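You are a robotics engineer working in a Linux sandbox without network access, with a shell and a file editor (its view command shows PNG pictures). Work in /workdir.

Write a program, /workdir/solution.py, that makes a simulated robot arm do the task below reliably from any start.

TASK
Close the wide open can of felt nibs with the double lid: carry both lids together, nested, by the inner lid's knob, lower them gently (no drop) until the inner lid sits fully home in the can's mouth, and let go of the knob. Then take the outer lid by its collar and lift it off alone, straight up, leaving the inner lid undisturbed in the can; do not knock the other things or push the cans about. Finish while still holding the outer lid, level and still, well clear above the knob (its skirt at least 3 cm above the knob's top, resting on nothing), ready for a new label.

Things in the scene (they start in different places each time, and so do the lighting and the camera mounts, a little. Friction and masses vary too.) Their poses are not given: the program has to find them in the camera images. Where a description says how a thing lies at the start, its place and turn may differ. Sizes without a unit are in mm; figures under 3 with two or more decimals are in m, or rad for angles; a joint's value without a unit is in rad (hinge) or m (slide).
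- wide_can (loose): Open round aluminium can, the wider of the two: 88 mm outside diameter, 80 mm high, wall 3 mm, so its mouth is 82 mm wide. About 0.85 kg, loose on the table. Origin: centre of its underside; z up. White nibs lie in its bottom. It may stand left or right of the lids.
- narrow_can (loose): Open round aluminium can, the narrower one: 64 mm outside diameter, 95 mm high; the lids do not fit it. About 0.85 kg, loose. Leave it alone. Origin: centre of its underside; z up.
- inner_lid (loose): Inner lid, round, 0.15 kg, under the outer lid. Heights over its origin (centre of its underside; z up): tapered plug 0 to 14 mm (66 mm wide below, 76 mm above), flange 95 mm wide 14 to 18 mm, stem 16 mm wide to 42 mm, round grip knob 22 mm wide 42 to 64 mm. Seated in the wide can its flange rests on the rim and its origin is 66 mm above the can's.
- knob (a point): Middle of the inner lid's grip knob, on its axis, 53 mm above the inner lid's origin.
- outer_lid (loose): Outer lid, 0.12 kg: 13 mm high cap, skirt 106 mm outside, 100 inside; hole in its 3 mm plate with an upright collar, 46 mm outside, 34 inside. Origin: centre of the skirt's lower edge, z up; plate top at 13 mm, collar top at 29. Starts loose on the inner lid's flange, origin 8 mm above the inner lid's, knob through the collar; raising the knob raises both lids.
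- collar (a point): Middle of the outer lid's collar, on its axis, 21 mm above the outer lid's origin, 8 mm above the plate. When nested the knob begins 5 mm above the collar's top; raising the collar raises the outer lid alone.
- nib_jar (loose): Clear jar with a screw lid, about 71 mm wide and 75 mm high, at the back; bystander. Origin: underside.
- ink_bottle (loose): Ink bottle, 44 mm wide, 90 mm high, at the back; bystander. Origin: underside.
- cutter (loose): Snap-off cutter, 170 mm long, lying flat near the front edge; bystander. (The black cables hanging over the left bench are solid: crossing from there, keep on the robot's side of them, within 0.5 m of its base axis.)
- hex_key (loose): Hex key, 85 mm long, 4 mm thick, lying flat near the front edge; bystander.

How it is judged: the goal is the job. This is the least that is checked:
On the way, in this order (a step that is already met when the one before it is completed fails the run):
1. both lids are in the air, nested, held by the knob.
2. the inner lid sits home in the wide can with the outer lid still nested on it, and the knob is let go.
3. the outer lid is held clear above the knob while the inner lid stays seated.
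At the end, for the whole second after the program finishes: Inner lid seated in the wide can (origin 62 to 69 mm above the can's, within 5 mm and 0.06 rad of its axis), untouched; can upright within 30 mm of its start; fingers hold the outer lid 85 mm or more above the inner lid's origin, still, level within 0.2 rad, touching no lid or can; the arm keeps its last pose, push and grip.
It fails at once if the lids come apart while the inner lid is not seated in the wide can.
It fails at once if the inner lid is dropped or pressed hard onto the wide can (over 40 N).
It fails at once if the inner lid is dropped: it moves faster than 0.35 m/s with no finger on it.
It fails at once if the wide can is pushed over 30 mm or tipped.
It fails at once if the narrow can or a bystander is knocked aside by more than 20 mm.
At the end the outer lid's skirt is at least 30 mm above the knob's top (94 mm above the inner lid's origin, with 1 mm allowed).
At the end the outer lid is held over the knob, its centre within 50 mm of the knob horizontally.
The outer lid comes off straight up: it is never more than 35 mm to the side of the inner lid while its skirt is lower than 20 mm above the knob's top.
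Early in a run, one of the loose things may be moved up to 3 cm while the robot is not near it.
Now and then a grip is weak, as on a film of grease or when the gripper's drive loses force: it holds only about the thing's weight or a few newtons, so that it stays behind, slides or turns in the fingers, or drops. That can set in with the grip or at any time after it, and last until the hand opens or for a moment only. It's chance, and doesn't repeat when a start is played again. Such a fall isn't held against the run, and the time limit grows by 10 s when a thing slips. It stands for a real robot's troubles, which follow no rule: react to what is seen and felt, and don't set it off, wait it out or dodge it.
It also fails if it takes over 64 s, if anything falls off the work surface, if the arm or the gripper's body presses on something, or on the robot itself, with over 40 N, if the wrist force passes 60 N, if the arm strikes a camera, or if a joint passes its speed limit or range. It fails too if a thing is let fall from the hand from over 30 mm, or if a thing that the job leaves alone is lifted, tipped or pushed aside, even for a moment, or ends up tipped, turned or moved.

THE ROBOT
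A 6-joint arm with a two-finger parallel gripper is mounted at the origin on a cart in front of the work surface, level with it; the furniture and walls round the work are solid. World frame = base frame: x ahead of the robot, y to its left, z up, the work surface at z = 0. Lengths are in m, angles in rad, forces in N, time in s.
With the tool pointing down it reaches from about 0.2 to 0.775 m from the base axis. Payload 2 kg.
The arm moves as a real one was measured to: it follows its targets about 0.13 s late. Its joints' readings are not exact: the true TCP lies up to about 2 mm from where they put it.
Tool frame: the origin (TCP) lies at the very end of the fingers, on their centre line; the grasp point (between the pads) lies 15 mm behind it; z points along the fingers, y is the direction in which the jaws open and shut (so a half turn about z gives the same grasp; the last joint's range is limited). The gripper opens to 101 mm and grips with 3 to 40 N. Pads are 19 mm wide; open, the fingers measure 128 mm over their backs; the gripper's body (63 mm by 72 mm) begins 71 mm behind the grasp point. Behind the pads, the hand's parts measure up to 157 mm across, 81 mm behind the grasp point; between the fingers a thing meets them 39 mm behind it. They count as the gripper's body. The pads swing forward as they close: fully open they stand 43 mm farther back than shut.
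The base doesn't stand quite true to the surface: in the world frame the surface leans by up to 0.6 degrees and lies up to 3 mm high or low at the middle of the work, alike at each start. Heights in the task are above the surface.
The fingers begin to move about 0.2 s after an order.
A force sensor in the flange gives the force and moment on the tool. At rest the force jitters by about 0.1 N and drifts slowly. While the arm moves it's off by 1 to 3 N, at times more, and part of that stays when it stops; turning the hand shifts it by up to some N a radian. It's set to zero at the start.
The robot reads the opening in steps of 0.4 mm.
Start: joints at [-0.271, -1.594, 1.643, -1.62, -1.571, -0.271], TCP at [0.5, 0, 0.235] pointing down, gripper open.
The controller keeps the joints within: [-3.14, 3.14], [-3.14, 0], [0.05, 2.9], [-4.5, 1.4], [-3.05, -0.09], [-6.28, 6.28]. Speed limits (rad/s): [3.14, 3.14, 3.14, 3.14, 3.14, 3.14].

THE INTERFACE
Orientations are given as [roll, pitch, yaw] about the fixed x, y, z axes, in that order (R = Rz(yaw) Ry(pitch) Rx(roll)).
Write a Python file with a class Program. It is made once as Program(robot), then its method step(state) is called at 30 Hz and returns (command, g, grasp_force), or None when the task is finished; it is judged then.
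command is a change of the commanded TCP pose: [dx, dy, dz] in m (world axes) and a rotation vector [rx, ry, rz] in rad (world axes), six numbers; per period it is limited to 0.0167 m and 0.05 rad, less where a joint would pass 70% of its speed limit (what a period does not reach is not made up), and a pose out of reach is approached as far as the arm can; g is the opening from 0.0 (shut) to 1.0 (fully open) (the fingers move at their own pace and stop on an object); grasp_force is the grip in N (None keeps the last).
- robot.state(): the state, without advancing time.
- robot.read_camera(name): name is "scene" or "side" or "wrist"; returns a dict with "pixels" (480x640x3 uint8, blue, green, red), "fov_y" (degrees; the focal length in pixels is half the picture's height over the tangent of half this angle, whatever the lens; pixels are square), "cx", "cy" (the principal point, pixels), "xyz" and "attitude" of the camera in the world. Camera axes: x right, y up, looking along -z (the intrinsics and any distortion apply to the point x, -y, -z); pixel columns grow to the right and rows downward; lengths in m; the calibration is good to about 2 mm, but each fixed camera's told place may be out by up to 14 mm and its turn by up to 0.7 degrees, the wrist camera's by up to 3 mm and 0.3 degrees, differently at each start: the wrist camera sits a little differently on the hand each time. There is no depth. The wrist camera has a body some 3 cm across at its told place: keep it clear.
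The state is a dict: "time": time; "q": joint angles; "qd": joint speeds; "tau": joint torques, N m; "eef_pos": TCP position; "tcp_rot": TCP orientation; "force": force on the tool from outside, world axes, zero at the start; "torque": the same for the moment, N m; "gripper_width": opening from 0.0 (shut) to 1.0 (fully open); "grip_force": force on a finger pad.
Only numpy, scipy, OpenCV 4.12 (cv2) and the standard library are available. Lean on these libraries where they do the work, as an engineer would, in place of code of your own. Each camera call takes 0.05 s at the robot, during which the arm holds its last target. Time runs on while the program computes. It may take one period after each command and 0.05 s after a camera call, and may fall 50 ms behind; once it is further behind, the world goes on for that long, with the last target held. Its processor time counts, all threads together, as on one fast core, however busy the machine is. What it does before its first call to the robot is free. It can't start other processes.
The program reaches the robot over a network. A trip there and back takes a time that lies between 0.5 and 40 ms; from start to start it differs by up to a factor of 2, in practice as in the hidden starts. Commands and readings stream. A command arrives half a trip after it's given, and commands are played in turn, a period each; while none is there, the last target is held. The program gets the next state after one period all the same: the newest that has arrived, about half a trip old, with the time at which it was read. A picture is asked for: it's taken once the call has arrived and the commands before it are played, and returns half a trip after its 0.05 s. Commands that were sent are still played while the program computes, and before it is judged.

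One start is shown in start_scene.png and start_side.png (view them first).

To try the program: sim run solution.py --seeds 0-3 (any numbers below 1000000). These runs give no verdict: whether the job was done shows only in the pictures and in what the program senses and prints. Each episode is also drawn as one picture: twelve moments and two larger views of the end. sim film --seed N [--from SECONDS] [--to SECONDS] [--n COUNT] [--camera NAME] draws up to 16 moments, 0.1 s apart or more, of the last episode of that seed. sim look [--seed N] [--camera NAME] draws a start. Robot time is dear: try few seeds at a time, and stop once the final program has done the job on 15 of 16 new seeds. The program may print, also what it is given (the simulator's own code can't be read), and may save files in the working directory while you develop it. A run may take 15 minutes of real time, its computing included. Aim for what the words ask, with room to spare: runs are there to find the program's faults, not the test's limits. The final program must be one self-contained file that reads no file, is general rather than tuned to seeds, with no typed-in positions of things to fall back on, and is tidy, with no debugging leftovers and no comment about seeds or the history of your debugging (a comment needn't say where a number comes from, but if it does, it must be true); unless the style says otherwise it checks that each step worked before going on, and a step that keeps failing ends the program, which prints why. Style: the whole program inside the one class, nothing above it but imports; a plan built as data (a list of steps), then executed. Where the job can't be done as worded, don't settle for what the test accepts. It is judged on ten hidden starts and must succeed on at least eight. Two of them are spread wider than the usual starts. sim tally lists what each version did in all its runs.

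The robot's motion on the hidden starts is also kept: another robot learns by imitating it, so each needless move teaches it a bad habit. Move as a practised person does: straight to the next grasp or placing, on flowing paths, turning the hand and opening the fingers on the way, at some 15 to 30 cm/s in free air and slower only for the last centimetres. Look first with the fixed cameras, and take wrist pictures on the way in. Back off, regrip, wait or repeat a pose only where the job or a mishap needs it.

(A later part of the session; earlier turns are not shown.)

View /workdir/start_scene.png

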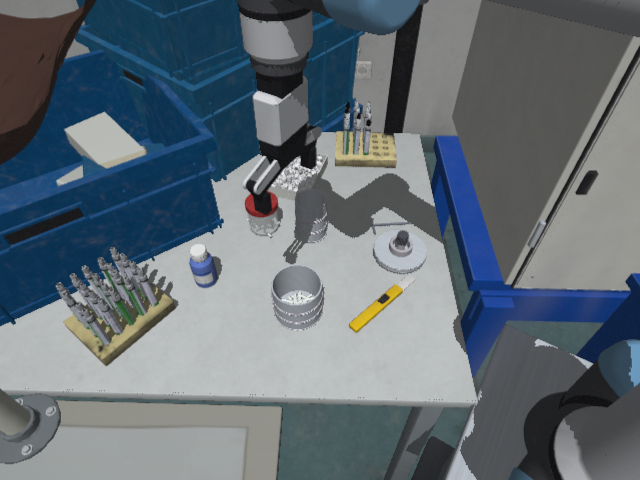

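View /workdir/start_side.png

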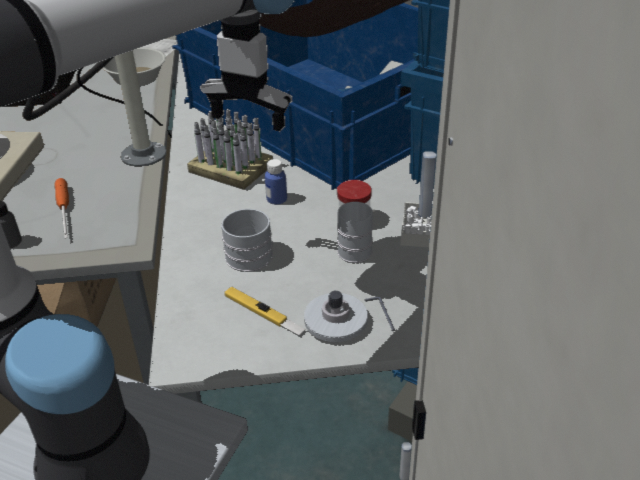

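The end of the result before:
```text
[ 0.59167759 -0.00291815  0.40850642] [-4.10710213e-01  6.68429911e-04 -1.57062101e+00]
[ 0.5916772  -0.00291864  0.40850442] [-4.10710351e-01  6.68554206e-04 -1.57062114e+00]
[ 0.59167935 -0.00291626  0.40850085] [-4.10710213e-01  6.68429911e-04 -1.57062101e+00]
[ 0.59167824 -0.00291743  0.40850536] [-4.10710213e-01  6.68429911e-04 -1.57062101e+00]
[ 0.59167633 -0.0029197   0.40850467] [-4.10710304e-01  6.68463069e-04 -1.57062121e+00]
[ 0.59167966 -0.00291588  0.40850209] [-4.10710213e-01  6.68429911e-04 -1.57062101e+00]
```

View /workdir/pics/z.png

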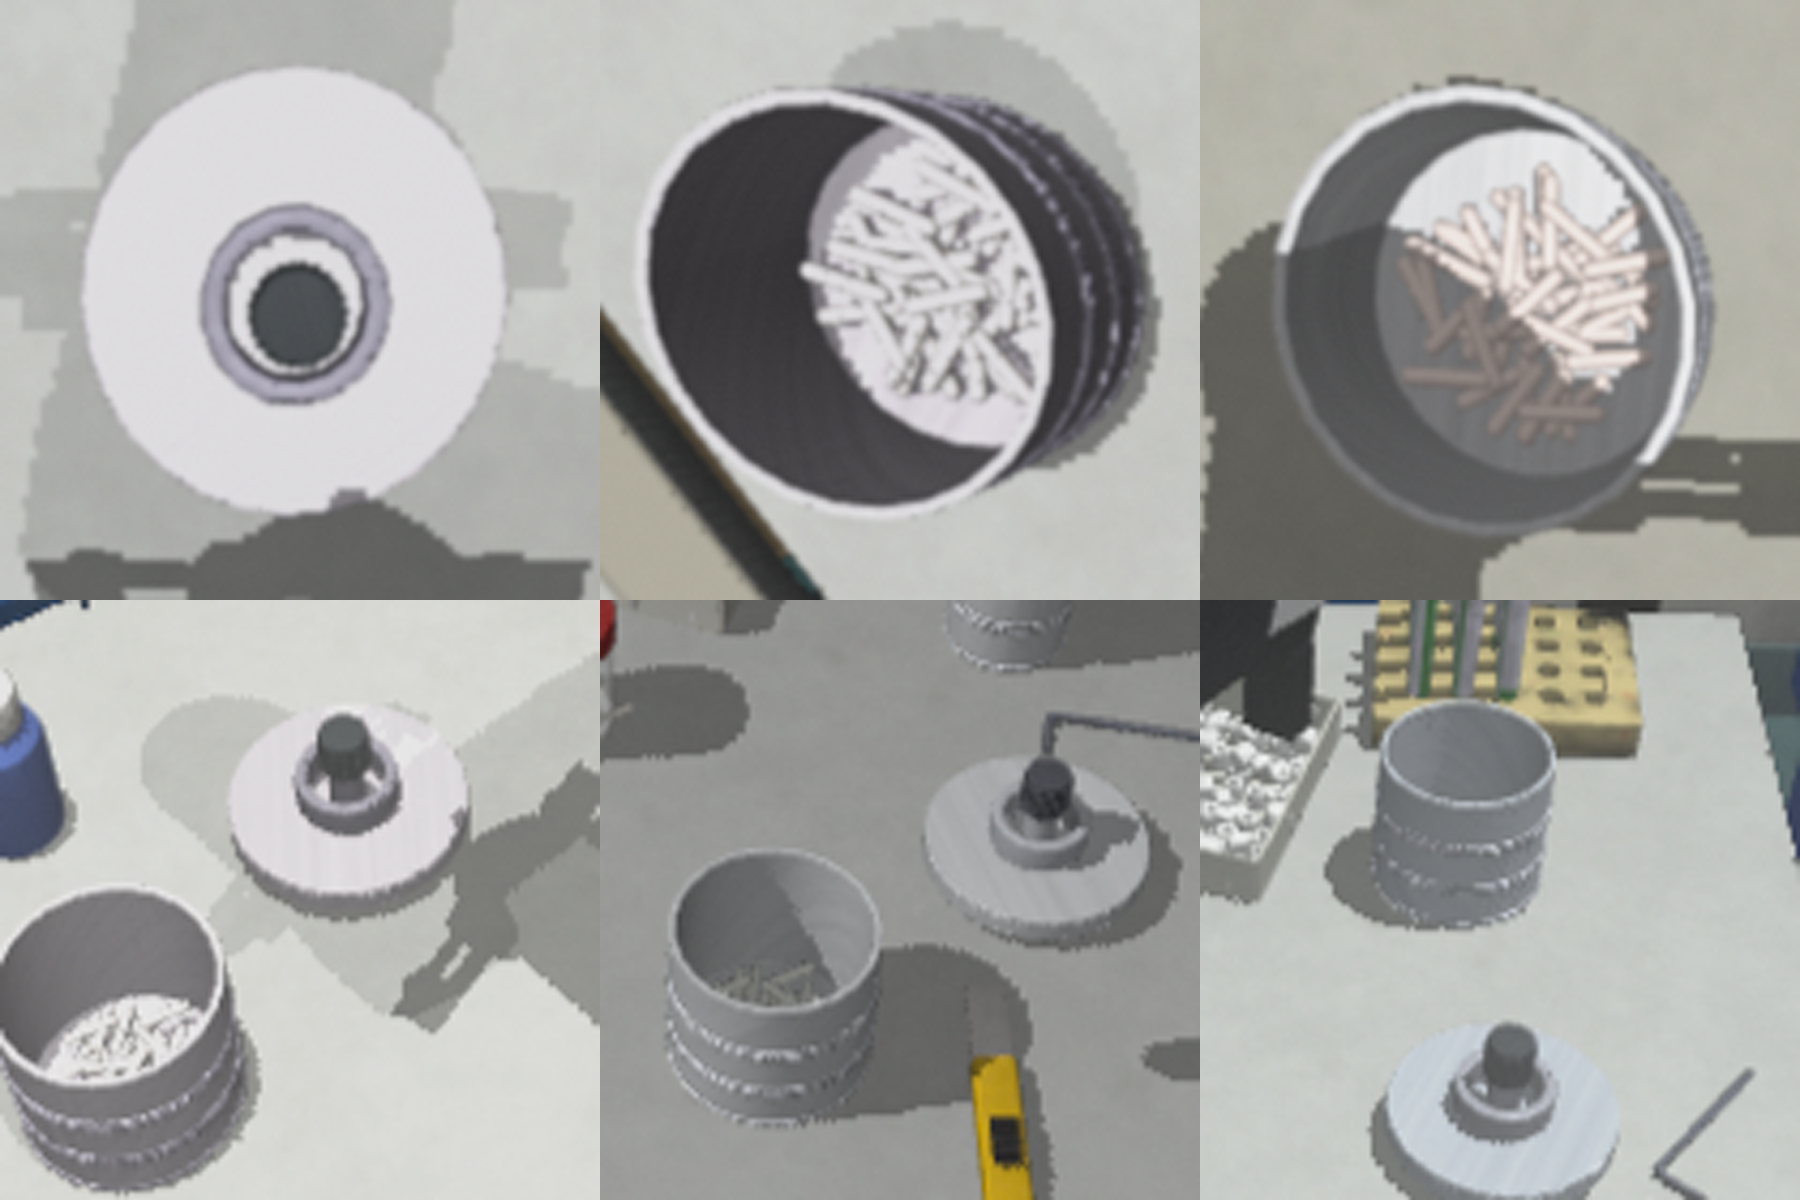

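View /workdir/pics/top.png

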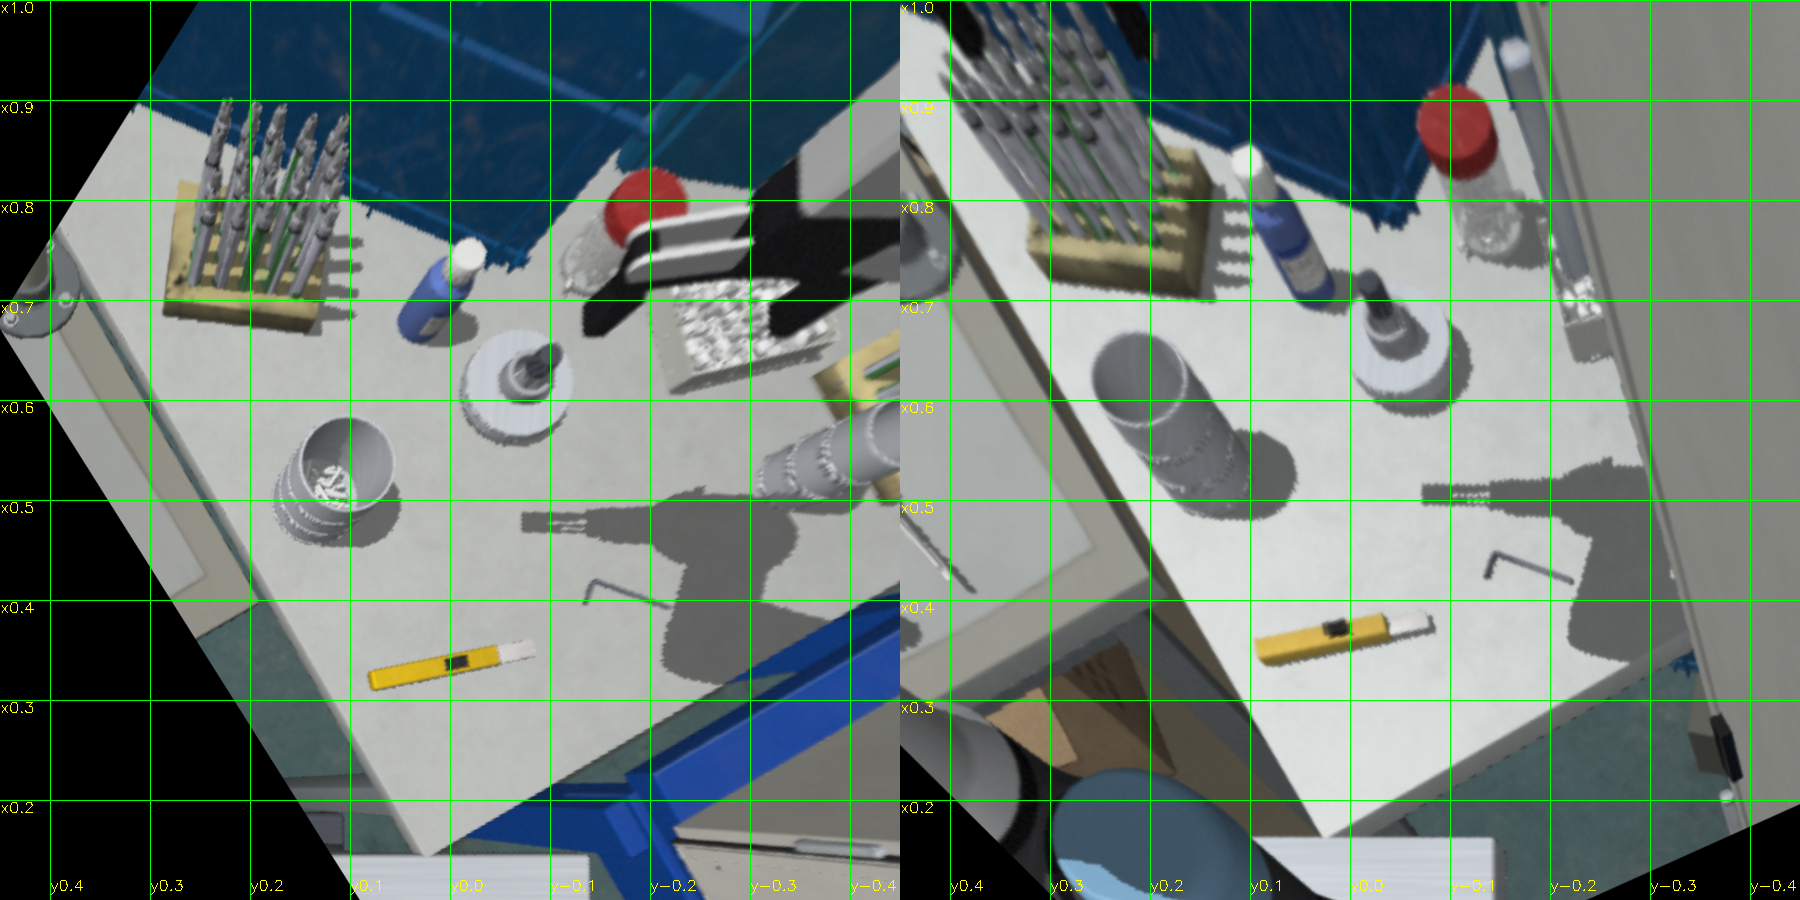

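```bash
cd /workdir; cat > dev/perc.py <<'E'
import pickle,cv2,numpy as np,time
from scipy.spatial.transform import Rotation
cv2.setNumThreads(1)
class V:
    WIDE=((.041,.080,1),(.044,.080,-1))
    NARROW=((.029,.095,1),(.032,.095,-1))
    LIDS=((.053,.021,0),(.023,.037,0),(.017,.037,0),(.011,.064,1))
    def view(s,c):
        f=240/np.tan(np.radians(c['fov_y'])/2);K=np.array([[f,0,c['cx']],[0,f,c['cy']],[0,0,1]])
        R=np.diag([1,-1,-1])@Rotation.from_euler('xyz',c['attitude']).as_matrix().T
        return dict(P=K@np.c_[R,-R@c['xyz']],eye=c['xyz'],img=np.log(c['pixels'].astype(np.float32)+20),px=c['pixels'])
    def scoremap(s,v,rings,lo,hi,z=0,cell=.0015):
        pad=int(max(r[0] for r in rings)/cell)+3
        n=np.ceil((np.array(hi)-lo)/cell).astype(int)+1
        tot=0
        g=cv2.cvtColor(v['img'],cv2.COLOR_BGR2GRAY)
        for r,h,_ in rings:
            A=np.array([[cell,0,lo[0]-pad*cell],[0,cell,lo[1]-pad*cell],[0,0,z+h],[0,0,1]])
            im=cv2.warpPerspective(g,v['P']@A,tuple(n+2*pad),flags=cv2.INTER_LINEAR|cv2.WARP_INVERSE_MAP,borderMode=cv2.BORDER_REPLICATE)
            gx=cv2.Scharr(im,-1,1,0,scale=1/32);gy=cv2.Scharr(im,-1,0,1,scale=1/32)
            m=gx*gx+gy*gy+.015**2
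            k=int(r/cell)+2
            y,x=np.mgrid[-k:k+1,-k:k+1];a=np.arctan2(y,x)
            w=np.clip(1.2-abs(np.hypot(x,y)-r/cell),0,1);w/=w.sum()
            sc=cv2.filter2D((gx*gx-gy*gy)/m,-1,w*np.cos(2*a))+cv2.filter2D(2*gx*gy/m,-1,w*np.sin(2*a))
            tot=tot+sc[pad:-pad,pad:-pad]
        return tot/len(rings)
    def peaks(s,v,rings,lo,hi,z=0,cell=.0015,k=2):
        m=s.scoremap(v,rings,lo,hi,z,cell).copy();o=[]
        for _ in range(k):
            _,b,_,at=cv2.minMaxLoc(m);o.append((b,np.array(lo)+cell*np.array(at)));cv2.circle(m,at,int(.03/cell),0,-1)
        return o
if __name__=='__main__':
    s=V();np.set_printoptions(precision=3,suppress=True)
    for i in range(16):
        d=pickle.load(open(f'data/start_{i}.pkl','rb'))
        for c in('scene','side','wrist'):
            t=time.time();v=s.view(d[c]);r=[s.peaks(v,m,(.28,-.42),(.75,.3)) for m in(s.LIDS,s.WIDE,s.NARROW)]
            print(i,c.ljust(5),' | '.join(f'{a[0][0]:.2f} {a[0][1]} 2nd {a[1][0]:.2f}' for a in r),f'{time.time()-t:.3f}')
E
python3 dev/perc.py
```

```text
0 scene 0.47 [ 0.502 -0.065] 2nd 0.25 | 0.81 [0.61  0.006] 2nd 0.36 | 0.74 [ 0.516 -0.196] 2nd 0.44 0.344
0 side  0.39 [ 0.487 -0.066] 2nd 0.35 | 0.80 [0.591 0.002] 2nd 0.45 | 0.72 [ 0.498 -0.196] 2nd 0.69 0.290
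0 wrist 0.76 [ 0.511 -0.063] 2nd 0.25 | 0.51 [0.621 0.009] 2nd 0.38 | 0.87 [ 0.523 -0.193] 2nd 0.39 0.275
1 scene 0.60 [ 0.546 -0.058] 2nd 0.33 | 0.78 [ 0.541 -0.232] 2nd 0.41 | 0.77 [0.61  0.041] 2nd 0.38 0.279
1 side  0.56 [ 0.534 -0.081] 2nd 0.32 | 0.75 [ 0.526 -0.258] 2nd 0.55 | 0.86 [ 0.627 -0.187] 2nd 0.75 0.309
1 wrist 0.75 [ 0.542 -0.066] 2nd 0.24 | 0.50 [ 0.538 -0.244] 2nd 0.43 | 0.61 [0.609 0.032] 2nd 0.42 0.312
2 scene 0.60 [ 0.606 -0.054] 2nd 0.33 | 0.70 [0.498 0.135] 2nd 0.38 | 0.54 [ 0.519 -0.333] 2nd 0.39 0.310
2 side  0.51 [ 0.635 -0.057] 2nd 0.34 | 0.85 [0.528 0.141] 2nd 0.50 | 0.58 [ 0.736 -0.154] 2nd 0.44 0.338
2 wrist 0.63 [ 0.618 -0.081] 2nd 0.24 | 0.86 [0.511 0.117] 2nd 0.36 | 0.54 [0.528 0.092] 2nd 0.40 0.282
3 scene 0.57 [ 0.548 -0.072] 2nd 0.30 | 0.80 [ 0.55  -0.323] 2nd 0.45 | 0.66 [0.466 0.072] 2nd 0.42 0.288
3 side  0.56 [ 0.548 -0.082] 2nd 0.36 | 0.45 [ 0.687 -0.142] 2nd 0.41 | 0.64 [0.465 0.059] 2nd 0.64 0.281
3 wrist 0.70 [ 0.547 -0.079] 2nd 0.24 | 0.44 [ 0.554 -0.069] 2nd 0.30 | 0.73 [0.469 0.066] 2nd 0.41 0.292
4 scene 0.62 [ 0.556 -0.013] 2nd 0.33 | 0.83 [0.552 0.144] 2nd 0.50 | 0.81 [ 0.474 -0.349] 2nd 0.72 0.277
4 side  0.57 [ 0.542 -0.019] 2nd 0.34 | 0.77 [0.54  0.132] 2nd 0.53 | 0.71 [ 0.682 -0.162] 2nd 0.52 0.283
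4 wrist 0.80 [ 0.56  -0.013] 2nd 0.32 | 0.82 [0.559 0.138] 2nd 0.55 | 0.64 [0.564 0.108] 2nd 0.37 0.275
5 scene 0.60 [ 0.556 -0.025] 2nd 0.33 | 0.83 [ 0.433 -0.247] 2nd 0.46 | 0.81 [0.681 0.005] 2nd 0.55 0.283
5 side  0.60 [ 0.552 -0.015] 2nd 0.31 | 0.85 [ 0.424 -0.24 ] 2nd 0.46 | 0.80 [0.682 0.009] 2nd 0.66 0.279
5 wrist 0.68 [ 0.553 -0.027] 2nd 0.32 | 0.83 [ 0.424 -0.244] 2nd 0.43 | 0.45 [ 0.565 -0.01 ] 2nd 0.40 0.293
6 scene 0.59 [ 0.434 -0.048] 2nd 0.29 | 0.82 [0.495 0.069] 2nd 0.37 | 0.81 [ 0.477 -0.363] 2nd 0.47 0.284
6 side  0.69 [ 0.441 -0.037] 2nd 0.28 | 0.75 [0.505 0.078] 2nd 0.45 | 0.62 [ 0.665 -0.136] 2nd 0.56 0.279
6 wrist 0.71 [ 0.423 -0.052] 2nd 0.31 | 0.83 [0.489 0.063] 2nd 0.45 | 0.73 [0.508 0.05 ] 2nd 0.44 0.311
7 scene 0.54 [ 0.493 -0.031] 2nd 0.34 | 0.79 [ 0.481 -0.186] 2nd 0.45 | 0.76 [0.56  0.146] 2nd 0.60 0.327
7 side  0.58 [ 0.502 -0.025] 2nd 0.34 | 0.83 [ 0.49  -0.187] 2nd 0.45 | 0.79 [0.565 0.149] 2nd 0.58 0.317
7 wrist 0.73 [ 0.508 -0.04 ] 2nd 0.29 | 0.85 [ 0.496 -0.199] 2nd 0.45 | 0.83 [0.577 0.135] 2nd 0.46 0.323
8 scene 0.58 [ 0.571 -0.015] 2nd 0.30 | 0.78 [0.481 0.094] 2nd 0.36 | 0.78 [ 0.538 -0.324] 2nd 0.47 0.314
8 side  0.51 [ 0.553 -0.03 ] 2nd 0.31 | 0.81 [0.465 0.075] 2nd 0.39 | 0.65 [ 0.67  -0.172] 2nd 0.47 0.322
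8 wrist 0.66 [ 0.56 -0.01] 2nd 0.29 | 0.85 [0.474 0.094] 2nd 0.46 | 0.60 [0.499 0.075] 2nd 0.38 0.314
9 scene 0.61 [ 0.556 -0.144] 2nd 0.33 | 0.80 [ 0.451 -0.21 ] 2nd 0.47 | 0.79 [0.637 0.015] 2nd 0.65 0.277
9 side  0.51 [ 0.541 -0.141] 2nd 0.28 | 0.76 [ 0.438 -0.211] 2nd 0.45 | 0.72 [0.619 0.012] 2nd 0.69 0.262
9 wrist 0.78 [ 0.567 -0.156] 2nd 0.26 | 0.85 [ 0.46  -0.223] 2nd 0.50 | 0.47 [ 0.486 -0.175] 2nd 0.41 0.262
10 scene 0.63 [ 0.622 -0.117] 2nd 0.28 | 0.64 [0.574 0.06 ] 2nd 0.40 | 0.68 [ 0.483 -0.291] 2nd 0.53 0.294
10 side  0.60 [ 0.618 -0.103] 2nd 0.25 | 0.53 [0.571 0.077] 2nd 0.44 | 0.69 [ 0.484 -0.283] 2nd 0.52 0.321
10 wrist 0.62 [ 0.621 -0.121] 2nd 0.30 | 0.81 [0.576 0.056] 2nd 0.35 | 0.68 [0.58  0.044] 2nd 0.36 0.296
11 scene 0.63 [ 0.403 -0.192] 2nd 0.26 | 0.75 [ 0.448 -0.033] 2nd 0.32 | 0.67 [ 0.492 -0.33 ] 2nd 0.56 0.321
11 side  0.60 [ 0.427 -0.177] 2nd 0.32 | 0.78 [ 0.471 -0.016] 2nd 0.51 | 0.62 [ 0.646 -0.133] 2nd 0.55 0.311
11 wrist 0.70 [ 0.406 -0.192] 2nd 0.28 | 0.90 [ 0.456 -0.034] 2nd 0.45 | 0.55 [ 0.483 -0.028] 2nd 0.44 0.303
12 scene 0.62 [ 0.502 -0.225] 2nd 0.34 | 0.83 [ 0.481 -0.375] 2nd 0.42 | 0.80 [0.582 0.014] 2nd 0.42 0.323
12 side  0.65 [ 0.496 -0.21 ] 2nd 0.33 | 0.57 [ 0.664 -0.145] 2nd 0.40 | 0.76 [0.571 0.026] 2nd 0.72 0.317
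12 wrist 0.70 [ 0.504 -0.226] 2nd 0.31 | 0.49 [ 0.52  -0.184] 2nd 0.33 | 0.89 [0.588 0.011] 2nd 0.45 0.334
13 scene 0.66 [ 0.542 -0.069] 2nd 0.32 | 0.82 [ 0.52 -0.27] 2nd 0.48 | 0.87 [0.48  0.128] 2nd 0.59 0.347
13 side  0.62 [ 0.536 -0.07 ] 2nd 0.30 | 0.49 [ 0.516 -0.276] 2nd 0.38 | 0.77 [0.474 0.124] 2nd 0.63 0.305
13 wrist 0.74 [ 0.55  -0.072] 2nd 0.29 | 0.45 [ 0.529 -0.276] 2nd 0.40 | 0.83 [0.49  0.124] 2nd 0.42 0.326
14 scene 0.59 [ 0.439 -0.15 ] 2nd 0.29 | 0.71 [ 0.542 -0.297] 2nd 0.40 | 0.62 [0.606 0.134] 2nd 0.42 0.290
14 side  0.53 [ 0.438 -0.163] 2nd 0.31 | 0.44 [ 0.667 -0.132] 2nd 0.36 | 0.60 [ 0.655 -0.142] 2nd 0.44 0.340
14 wrist 0.69 [ 0.441 -0.166] 2nd 0.25 | 0.50 [ 0.465 -0.141] 2nd 0.35 | 0.54 [0.612 0.118] 2nd 0.48 0.329
15 scene 0.57 [ 0.536 -0.102] 2nd 0.31 | 0.74 [0.559 0.065] 2nd 0.39 | 0.75 [ 0.487 -0.232] 2nd 0.63 0.322
15 side  0.57 [ 0.535 -0.108] 2nd 0.35 | 0.68 [0.554 0.057] 2nd 0.44 | 0.78 [ 0.487 -0.244] 2nd 0.63 0.313
15 wrist 0.71 [ 0.55  -0.106] 2nd 0.32 | 0.82 [0.574 0.063] 2nd 0.45 | 0.76 [0.579 0.05 ] 2nd 0.61 0.322
```

```bash
cd /workdir; cat > solution.py <<'E'
import cv2
import numpy as np
from scipy.spatial.transform import Rotation


class Program:
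    DT = 1 / 30
    UP = np.array([0.0, 0.0, 1.0])
    CAN = ((0.041, 0.080, 1), (0.044, 0.080, -1))
    OUTER = ((0.053, 0.021, 0), (0.023, 0.037, 0), (0.017, 0.037, 0))
    LIDS = OUTER + ((0.011, 0.064, 1),)
    AREA = (np.array([0.26, -0.50]), np.array([0.78, 0.34]))
    SPAN = 0.101

    def __init__(self, robot):
        cv2.setNumThreads(1)
        self.robot = robot
        self.strokes = []
        self.opening, self.grip = self.SPAN, 14.0
        self.run = self.execute()
        self.target = None

    def step(self, state):
        self.state = state
        if self.target is None:
            self.target = np.array(state["eef_pos"])
        if next(self.run, "end") == "end":
            return None
        move = np.zeros(3)
        for s in self.strokes:
            s["u"] += self.DT / s["time"]
            u = np.clip(s["u"], 0, 1)
            share = u * u * (3 - 2 * u)
            move += (share - s["done"]) * s["by"]
            s["done"] = share
        self.strokes = [s for s in self.strokes if s["u"] < 1]
        self.target = self.target + move
        return np.r_[move, 0, 0, 0], self.opening / self.SPAN, self.grip

    def left(self):
        return sum(((1 - s["done"]) * s["by"] for s in self.strokes), np.zeros(3))

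    def glide(self, by, speed=0.28, accel=1.2, delay=0.0):
        d = np.linalg.norm(by)
        time = max(1.5 * d / speed, np.sqrt(6 * d / accel), 0.2)
        self.strokes.append(dict(by=np.array(by), time=time, u=-delay / time, done=0.0))
        return time

    def slide_to(self, p, **kw):
        return self.glide((p - self.target - self.left()) * [1, 1, 0], **kw)

    def level_to(self, z, **kw):
        return self.glide((z - self.target[2] - self.left()[2]) * self.UP, **kw)

    def wait(self, t):
        for _ in range(round(t / self.DT)):
            yield

    def look(self, name):
        c = self.robot.read_camera(name)
        f = 240 / np.tan(np.radians(c["fov_y"]) / 2)
        K = np.array([[f, 0, c["cx"]], [0, f, c["cy"]], [0, 0, 1]])
        R = np.diag([1, -1, -1]) @ Rotation.from_euler("xyz", c["attitude"]).as_matrix().T
        return dict(P=K @ np.c_[R, -R @ c["xyz"]], eye=np.array(c["xyz"]),
                    grey=cv2.cvtColor(c["pixels"], cv2.COLOR_BGR2GRAY).astype(np.float32))

    def search(self, view, rings, lo, hi, z=0.0, cell=0.002):
        pad = int(max(r[0] for r in rings) / cell) + 3
        size = np.ceil((hi - lo) / cell).astype(int) + 1 + 2 * pad
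        corner = lo - pad * cell
        total = 0
        for height in {r[1] for r in rings}:
            plane = np.array([[cell, 0, corner[0]], [0, cell, corner[1]], [0, 0, z + height], [0, 0, 1]])
            flat = cv2.log(20 + cv2.warpPerspective(view["grey"], view["P"] @ plane, tuple(size), flags=cv2.INTER_LINEAR | cv2.WARP_INVERSE_MAP, borderMode=cv2.BORDER_REPLICATE))
            gx, gy = cv2.Scharr(flat, -1, 1, 0, scale=1 / 32), cv2.Scharr(flat, -1, 0, 1, scale=1 / 32)
            norm = gx * gx + gy * gy + 0.015 ** 2
            radii = [r[0] / cell for r in rings if r[1] == height]
            k = int(max(radii)) + 2
            y, x = np.mgrid[-k:k + 1, -k:k + 1]
            bands = [np.clip(1.2 - abs(np.hypot(x, y) - r), 0, 1) for r in radii]
            w, a = sum(b / b.sum() for b in bands), 2 * np.arctan2(y, x)
            total = total + cv2.filter2D((gx * gx - gy * gy) / norm, -1, w * np.cos(a)) + cv2.filter2D(2 * gx * gy / norm, -1, w * np.sin(a))
        _, best, _, at = cv2.minMaxLoc(total[pad:-pad, pad:-pad])
        return np.r_[lo + cell * np.array(at), z], best / len(rings)

    def project(self, view, pts):
        h = pts @ view["P"][:, :3].T + view["P"][:, 3]
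        return h[:, :2] / h[:, 2:]

    def fit(self, view, rings, start, zsd=0.004, hidden=None):
        a = np.linspace(0, 2 * np.pi, 60, endpoint=False)
        out = np.tile(np.c_[np.cos(a), np.sin(a), 0 * a], (len(rings), 1))
        r, h, sign = np.repeat(np.array(rings), len(a), axis=0).T
        local = out * r[:, None] + h[:, None] * self.UP
        pos = np.array(start)
        for reach in (4.0, 3.0, 2.0, 1.5, 1.5):
            pts = pos + local
            uv = self.project(view, pts)
            t = self.project(view, pts + 1e-4 * np.cross(self.UP, out)) - uv
            n = np.c_[-t[:, 1], t[:, 0]] / np.linalg.norm(t, axis=1)[:, None]
            s = np.arange(-reach - 1, reach + 1.01, 0.5)
            at = (uv[:, None] + s[:, None] * n[:, None]).astype(np.float32)
            prof = cv2.remap(view["grey"], at, None, cv2.INTER_CUBIC, borderMode=cv2.BORDER_REPLICATE)
            g = prof[:, 2:] - prof[:, :-2]
            g = np.where(sign[:, None] == 0, abs(g), g * sign[:, None])
            peak = (g[:, 1:-1] >= g[:, :-2]) & (g[:, 1:-1] > g[:, 2:]) & (g[:, 1:-1] > 2)
            k = np.argmax(peak * g[:, 1:-1] * np.exp(-(s[2:-2] / reach) ** 2), axis=1) + 1
            i = np.arange(len(k))
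            g0, g1, g2 = g[i, k - 1], g[i, k], g[i, k + 1]
            seen = np.all((uv > 4) & (uv < [635, 475]), axis=1)
            if hidden is not None:
                seen &= ~hidden(pts)
            ok = seen & peak.any(axis=1)
            e = np.where(ok, s[k + 1] + 0.25 * (g2 - g0) / np.maximum(2 * g1 - g0 - g2, 1e-3), 0)
            J = np.stack([((self.project(view, pts + 1e-4 * d) - uv) * n).sum(1) / 1e-4 for d in np.eye(3)], 1)
            prior = np.array([0.02, 0.02, zsd]) ** -2.0
            d = np.zeros(3)
            for _ in range(4):
                w = ok * np.clip(g1 / 8, 0, 1) / (1 + ((e - J @ d) / (reach / 3)) ** 2)
                d = np.linalg.solve(J.T @ (w[:, None] * J) + np.diag(prior), J.T @ (w * e) + prior * (start - pos))
            pos = pos + d
        good = ok & (abs(e - J @ d) < 0.8)
        self.dbg = (uv + e[:, None] * n, good, ok, e - J @ d)
        return pos, good.sum() / max(seen.sum(), len(seen) / 3)

    def locate(self, view, rings, near, reach, **kw):
        p, score = self.search(view, rings, near[:2] - reach, near[:2] + reach, near[2], 0.0015)
        p, q = self.fit(view, rings, p, **kw)
        print(f"{self.state['time']:.2f} locate", len(rings), np.round(p, 4), round(score, 2), round(q, 2))
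        return p, q

    def execute(self):
        scene, wrist = self.look("scene"), self.look("wrist")
        lids, a = self.search(wrist, self.LIDS, *self.AREA)
        can, b = self.search(scene, self.CAN, *self.AREA)
        lids2, _ = self.locate(scene, self.LIDS, lids, 0.04)
        lids, _ = self.locate(wrist, self.LIDS, lids, 0.005)
        can[:2] += (lids - lids2)[:2]
        print(lids, can, a, b)
        self.opening = 0.045
        t = self.slide_to(lids)
        self.level_to(0.095, delay=max(0, t - 0.75))
        while self.target[2] > 0.125:
            yield
        lids, q = self.locate(self.look("wrist"), self.LIDS, lids, 0.04)
        self.slide_to(lids)
        zg = 0.043
        self.level_to(zg, speed=0.12)
        while self.strokes:
            yield
        self.opening = 0
        yield from self.wait(0.9)
        self.look("wrist")
        self.level_to(zg + 0.112)
        while self.target[2] < zg + 0.08:
            yield
        self.slide_to(can)
        while self.left()[2] > 0.005 or np.linalg.norm(self.left()) > 0.10:
            yield
        v = self.look("wrist")
        tcp = v["eye"] - (wrist["eye"] - [0.5, 0, 0.235])
        print("tcp", tcp, self.state["eef_pos"], self.robot.state()["eef_pos"], self.target)
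        held, q = self.locate(v, self.OUTER, tcp - zg * self.UP, 0.008)
        print("off", held - tcp)
        can, q = self.locate(v, self.CAN, can, 0.04)
        self.slide_to(can - (held - tcp))
        while np.linalg.norm(self.left()) > 0.012:
            yield
        self.level_to(zg + 0.066 + 0.006, speed=0.12)
        while self.left()[2] < -0.002:
            yield
        f0 = self.state["force"][2]
        while self.state["force"][2] - f0 < 6 and self.target[2] > zg + 0.056:
            self.strokes.append(dict(by=-0.015 * self.DT * self.UP, time=self.DT * .999, u=0.0, done=0.0))
            yield
        zs = self.state["eef_pos"][2]
        print("seat", zs - zg, self.target[2] - zs)
        self.level_to(zs)
        self.opening = 0.064
        yield from self.wait(0.9)
        p, q = self.locate(self.look("wrist"), self.LIDS, can + 0.066 * self.UP, 0.01)
        self.level_to(zs - zg + 0.019, speed=0.1)
        while self.strokes:
            yield
        self.opening = 0
        yield from self.wait(0.9)
        self.look("wrist")
        self.level_to(self.target[2] + 0.115, speed=0.2)
        while self.strokes:
            yield
        yield from self.wait(0.3)
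        self.look("wrist"); self.look("scene"); self.look("side")
E
cat > dev/mk.py <<'E'
import sys
src=open('/workdir/solution.py').read()
src+='''

import pickle, time as _t
_Base=Program
class _Rob:
    def __init__(s,r,o): s.r=r; s.o=o
    def state(s): return s.r.state()
    def read_camera(s,n):
        c=s.r.read_camera(n); s.o._pics.append((s.o._log[-1][0]['time'] if s.o._log else 0,n,c)); return c
class Program(_Base):
    def __init__(s,r):
        s._log=[];s._pics=[]
        super().__init__(_Rob(r,s))
    def step(s,st):
        t=_t.process_time()
        HOOK
        try: o=super().step(st)
        except Exception:
            import traceback; print(traceback.format_exc()); o=None
        s._log.append((st,s.target.copy(),o,_t.process_time()-t))
        if o is None:
            k=int(abs(s._pics[0][2]['xyz'][0])*1e7); print('KEY',k)
            pickle.dump((s._log,s._pics),open(f'/workdir/data/tmp_{k}.pkl','wb'))
        return o
'''.replace('HOOK','pass')
open('/workdir/dev/logged.py','w').write(src)
E
cat > dev/go.sh <<'E'
cd /workdir; python3 dev/mk.py; sim run dev/logged.py --seeds $1 > out.txt; python3 - <<'F'
import re,os
for b in re.split(r'(?m)^(?=seed )',open('out.txt').read()):
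    m=re.search(r'seed (\d+):.*?KEY (\d+)',b,re.S)
    if m: os.rename(f'data/tmp_{m[2]}.pkl',f'data/run_{m[1]}.pkl')
F
grep -v KEY out.txt
E
cat > dev/off.py <<'E'
import sys,pickle,numpy as np,time;sys.path.insert(0,'.')
from solution import Program
np.set_printoptions(precision=4,suppress=True)
class R:
    def read_camera(s,n): return s.d[n]
r=R();p=Program(r)
for i in range(16):
    r.d=pickle.load(open(f'data/start_{i}.pkl','rb'));t=time.time()
    w=p.look('wrist');s=p.look('scene')
    l,a=p.search(w,p.LIDS,*p.AREA);c,b=p.search(s,p.CAN,*p.AREA);t1=time.time()
    l,q=p.fit(w,p.LIDS,l,zsd=.02);t2=time.time();e=[np.round(np.median(x[k]),2) for x,k in zip(p.dbg[3].reshape(4,-1),p.dbg[2].reshape(4,-1))]
    c2,_=p.search(w,p.CAN,c[:2]-.04,c[:2]+.04);c2,q2=p.fit(w,p.CAN,c2,zsd=.02)
    print(i,l,f'{a:.2f} {q:.2f}',np.array(e),c,f'{b:.2f}',c2,f'{q2:.2f} {t1-t:.3f} {t2-t1:.3f}')
E
python3 dev/off.py 2>&1 | grep -v Warn
```

```text
0 [ 0.51   -0.0636 -0.003 ] 0.73 0.76 [ 0.11 -0.19  0.02 -0.1 ] [0.61  0.006 0.   ] 0.81 [ 0.6202  0.0082 -0.0011] 0.99 0.132 0.006
1 [ 0.5425 -0.067  -0.0037] 0.75 0.77 [-0.11 -0.12  0.49  0.31] [ 0.54  -0.232  0.   ] 0.80 [ 0.5375 -0.2468 -0.    ] 0.81 0.131 0.005
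2 [ 0.6181 -0.0805 -0.0025] 0.58 0.70 [-0.02 -0.28  0.51  0.27] [0.498 0.136 0.   ] 0.72 [ 0.5095  0.1195 -0.0031] 0.93 0.131 0.006
3 [ 0.5474 -0.0804 -0.0028] 0.65 0.77 [ 0.   -0.36  0.37  0.38] [ 0.55  -0.322  0.   ] 0.80 [ 0.5636 -0.2852 -0.0097] 0.28 0.127 0.005
4 [ 0.5604 -0.0145 -0.0079] 0.81 0.82 [-0.06  0.25 -0.59  0.09] [0.552 0.144 0.   ] 0.83 [ 0.5587  0.142  -0.0045] 0.93 0.126 0.006
5 [ 0.5513 -0.0279 -0.0046] 0.63 0.76 [-0.04 -0.06  0.35  0.43] [ 0.432 -0.248  0.   ] 0.87 [ 0.4236 -0.2481 -0.0015] 0.95 0.107 0.005
6 [ 0.423  -0.0519 -0.0015] 0.69 0.73 [ 0.16 -0.21  0.13 -0.33] [0.496 0.07  0.   ] 0.84 [0.4875 0.0637 0.0006] 0.85 0.108 0.004
7 [ 0.507  -0.0407 -0.0037] 0.70 0.74 [-0.   -0.16  0.36 -0.  ] [ 0.48  -0.186  0.   ] 0.81 [ 0.4953 -0.2003  0.0007] 0.96 0.106 0.005
8 [ 0.56   -0.0118 -0.0008] 0.61 0.85 [-0.44  0.12  0.53  0.08] [0.482 0.094 0.   ] 0.79 [ 0.4728  0.0969 -0.0014] 0.97 0.105 0.005
9 [ 0.5659 -0.157  -0.0025] 0.75 0.73 [ 0.09 -0.4   0.45 -0.4 ] [ 0.45 -0.21  0.  ] 0.81 [ 0.4604 -0.225   0.0007] 0.97 0.103 0.004
10 [ 0.6215 -0.1234 -0.0063] 0.61 0.69 [ 0.09 -0.54  0.43  0.03] [0.574 0.06  0.   ] 0.68 [ 0.5759  0.0559 -0.0034] 0.92 0.102 0.004
11 [ 0.4062 -0.1924  0.0005] 0.68 0.75 [ 0.01 -0.16  0.2  -0.06] [ 0.448 -0.034  0.   ] 0.76 [ 0.4549 -0.0342 -0.0013] 1.00 0.104 0.004
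12 [ 0.5035 -0.2264 -0.0001] 0.68 0.71 [ 0.29 -0.4   0.11 -0.64] [ 0.48  -0.374  0.   ] 0.85 [ 0.44 -0.38  0.  ] 0.00 0.103 0.004
13 [ 0.5502 -0.0727 -0.0006] 0.71 0.84 [ 0.08 -0.46  0.22  0.27] [ 0.52 -0.27  0.  ] 0.83 [ 0.5278 -0.2761  0.0019] 0.93 0.106 0.004
14 [ 0.439  -0.1686 -0.004 ] 0.66 0.75 [ 0.07 -0.24  0.47 -0.25] [ 0.542 -0.298  0.   ] 0.73 [ 0.5636 -0.2611 -0.0046] 0.17 0.104 0.004
15 [ 0.5504 -0.1066 -0.0022] 0.68 0.78 [ 0.03 -0.07  0.29 -0.47] [0.558 0.064 0.   ] 0.79 [ 0.5749  0.0633 -0.0009] 0.96 0.104 0.004
```

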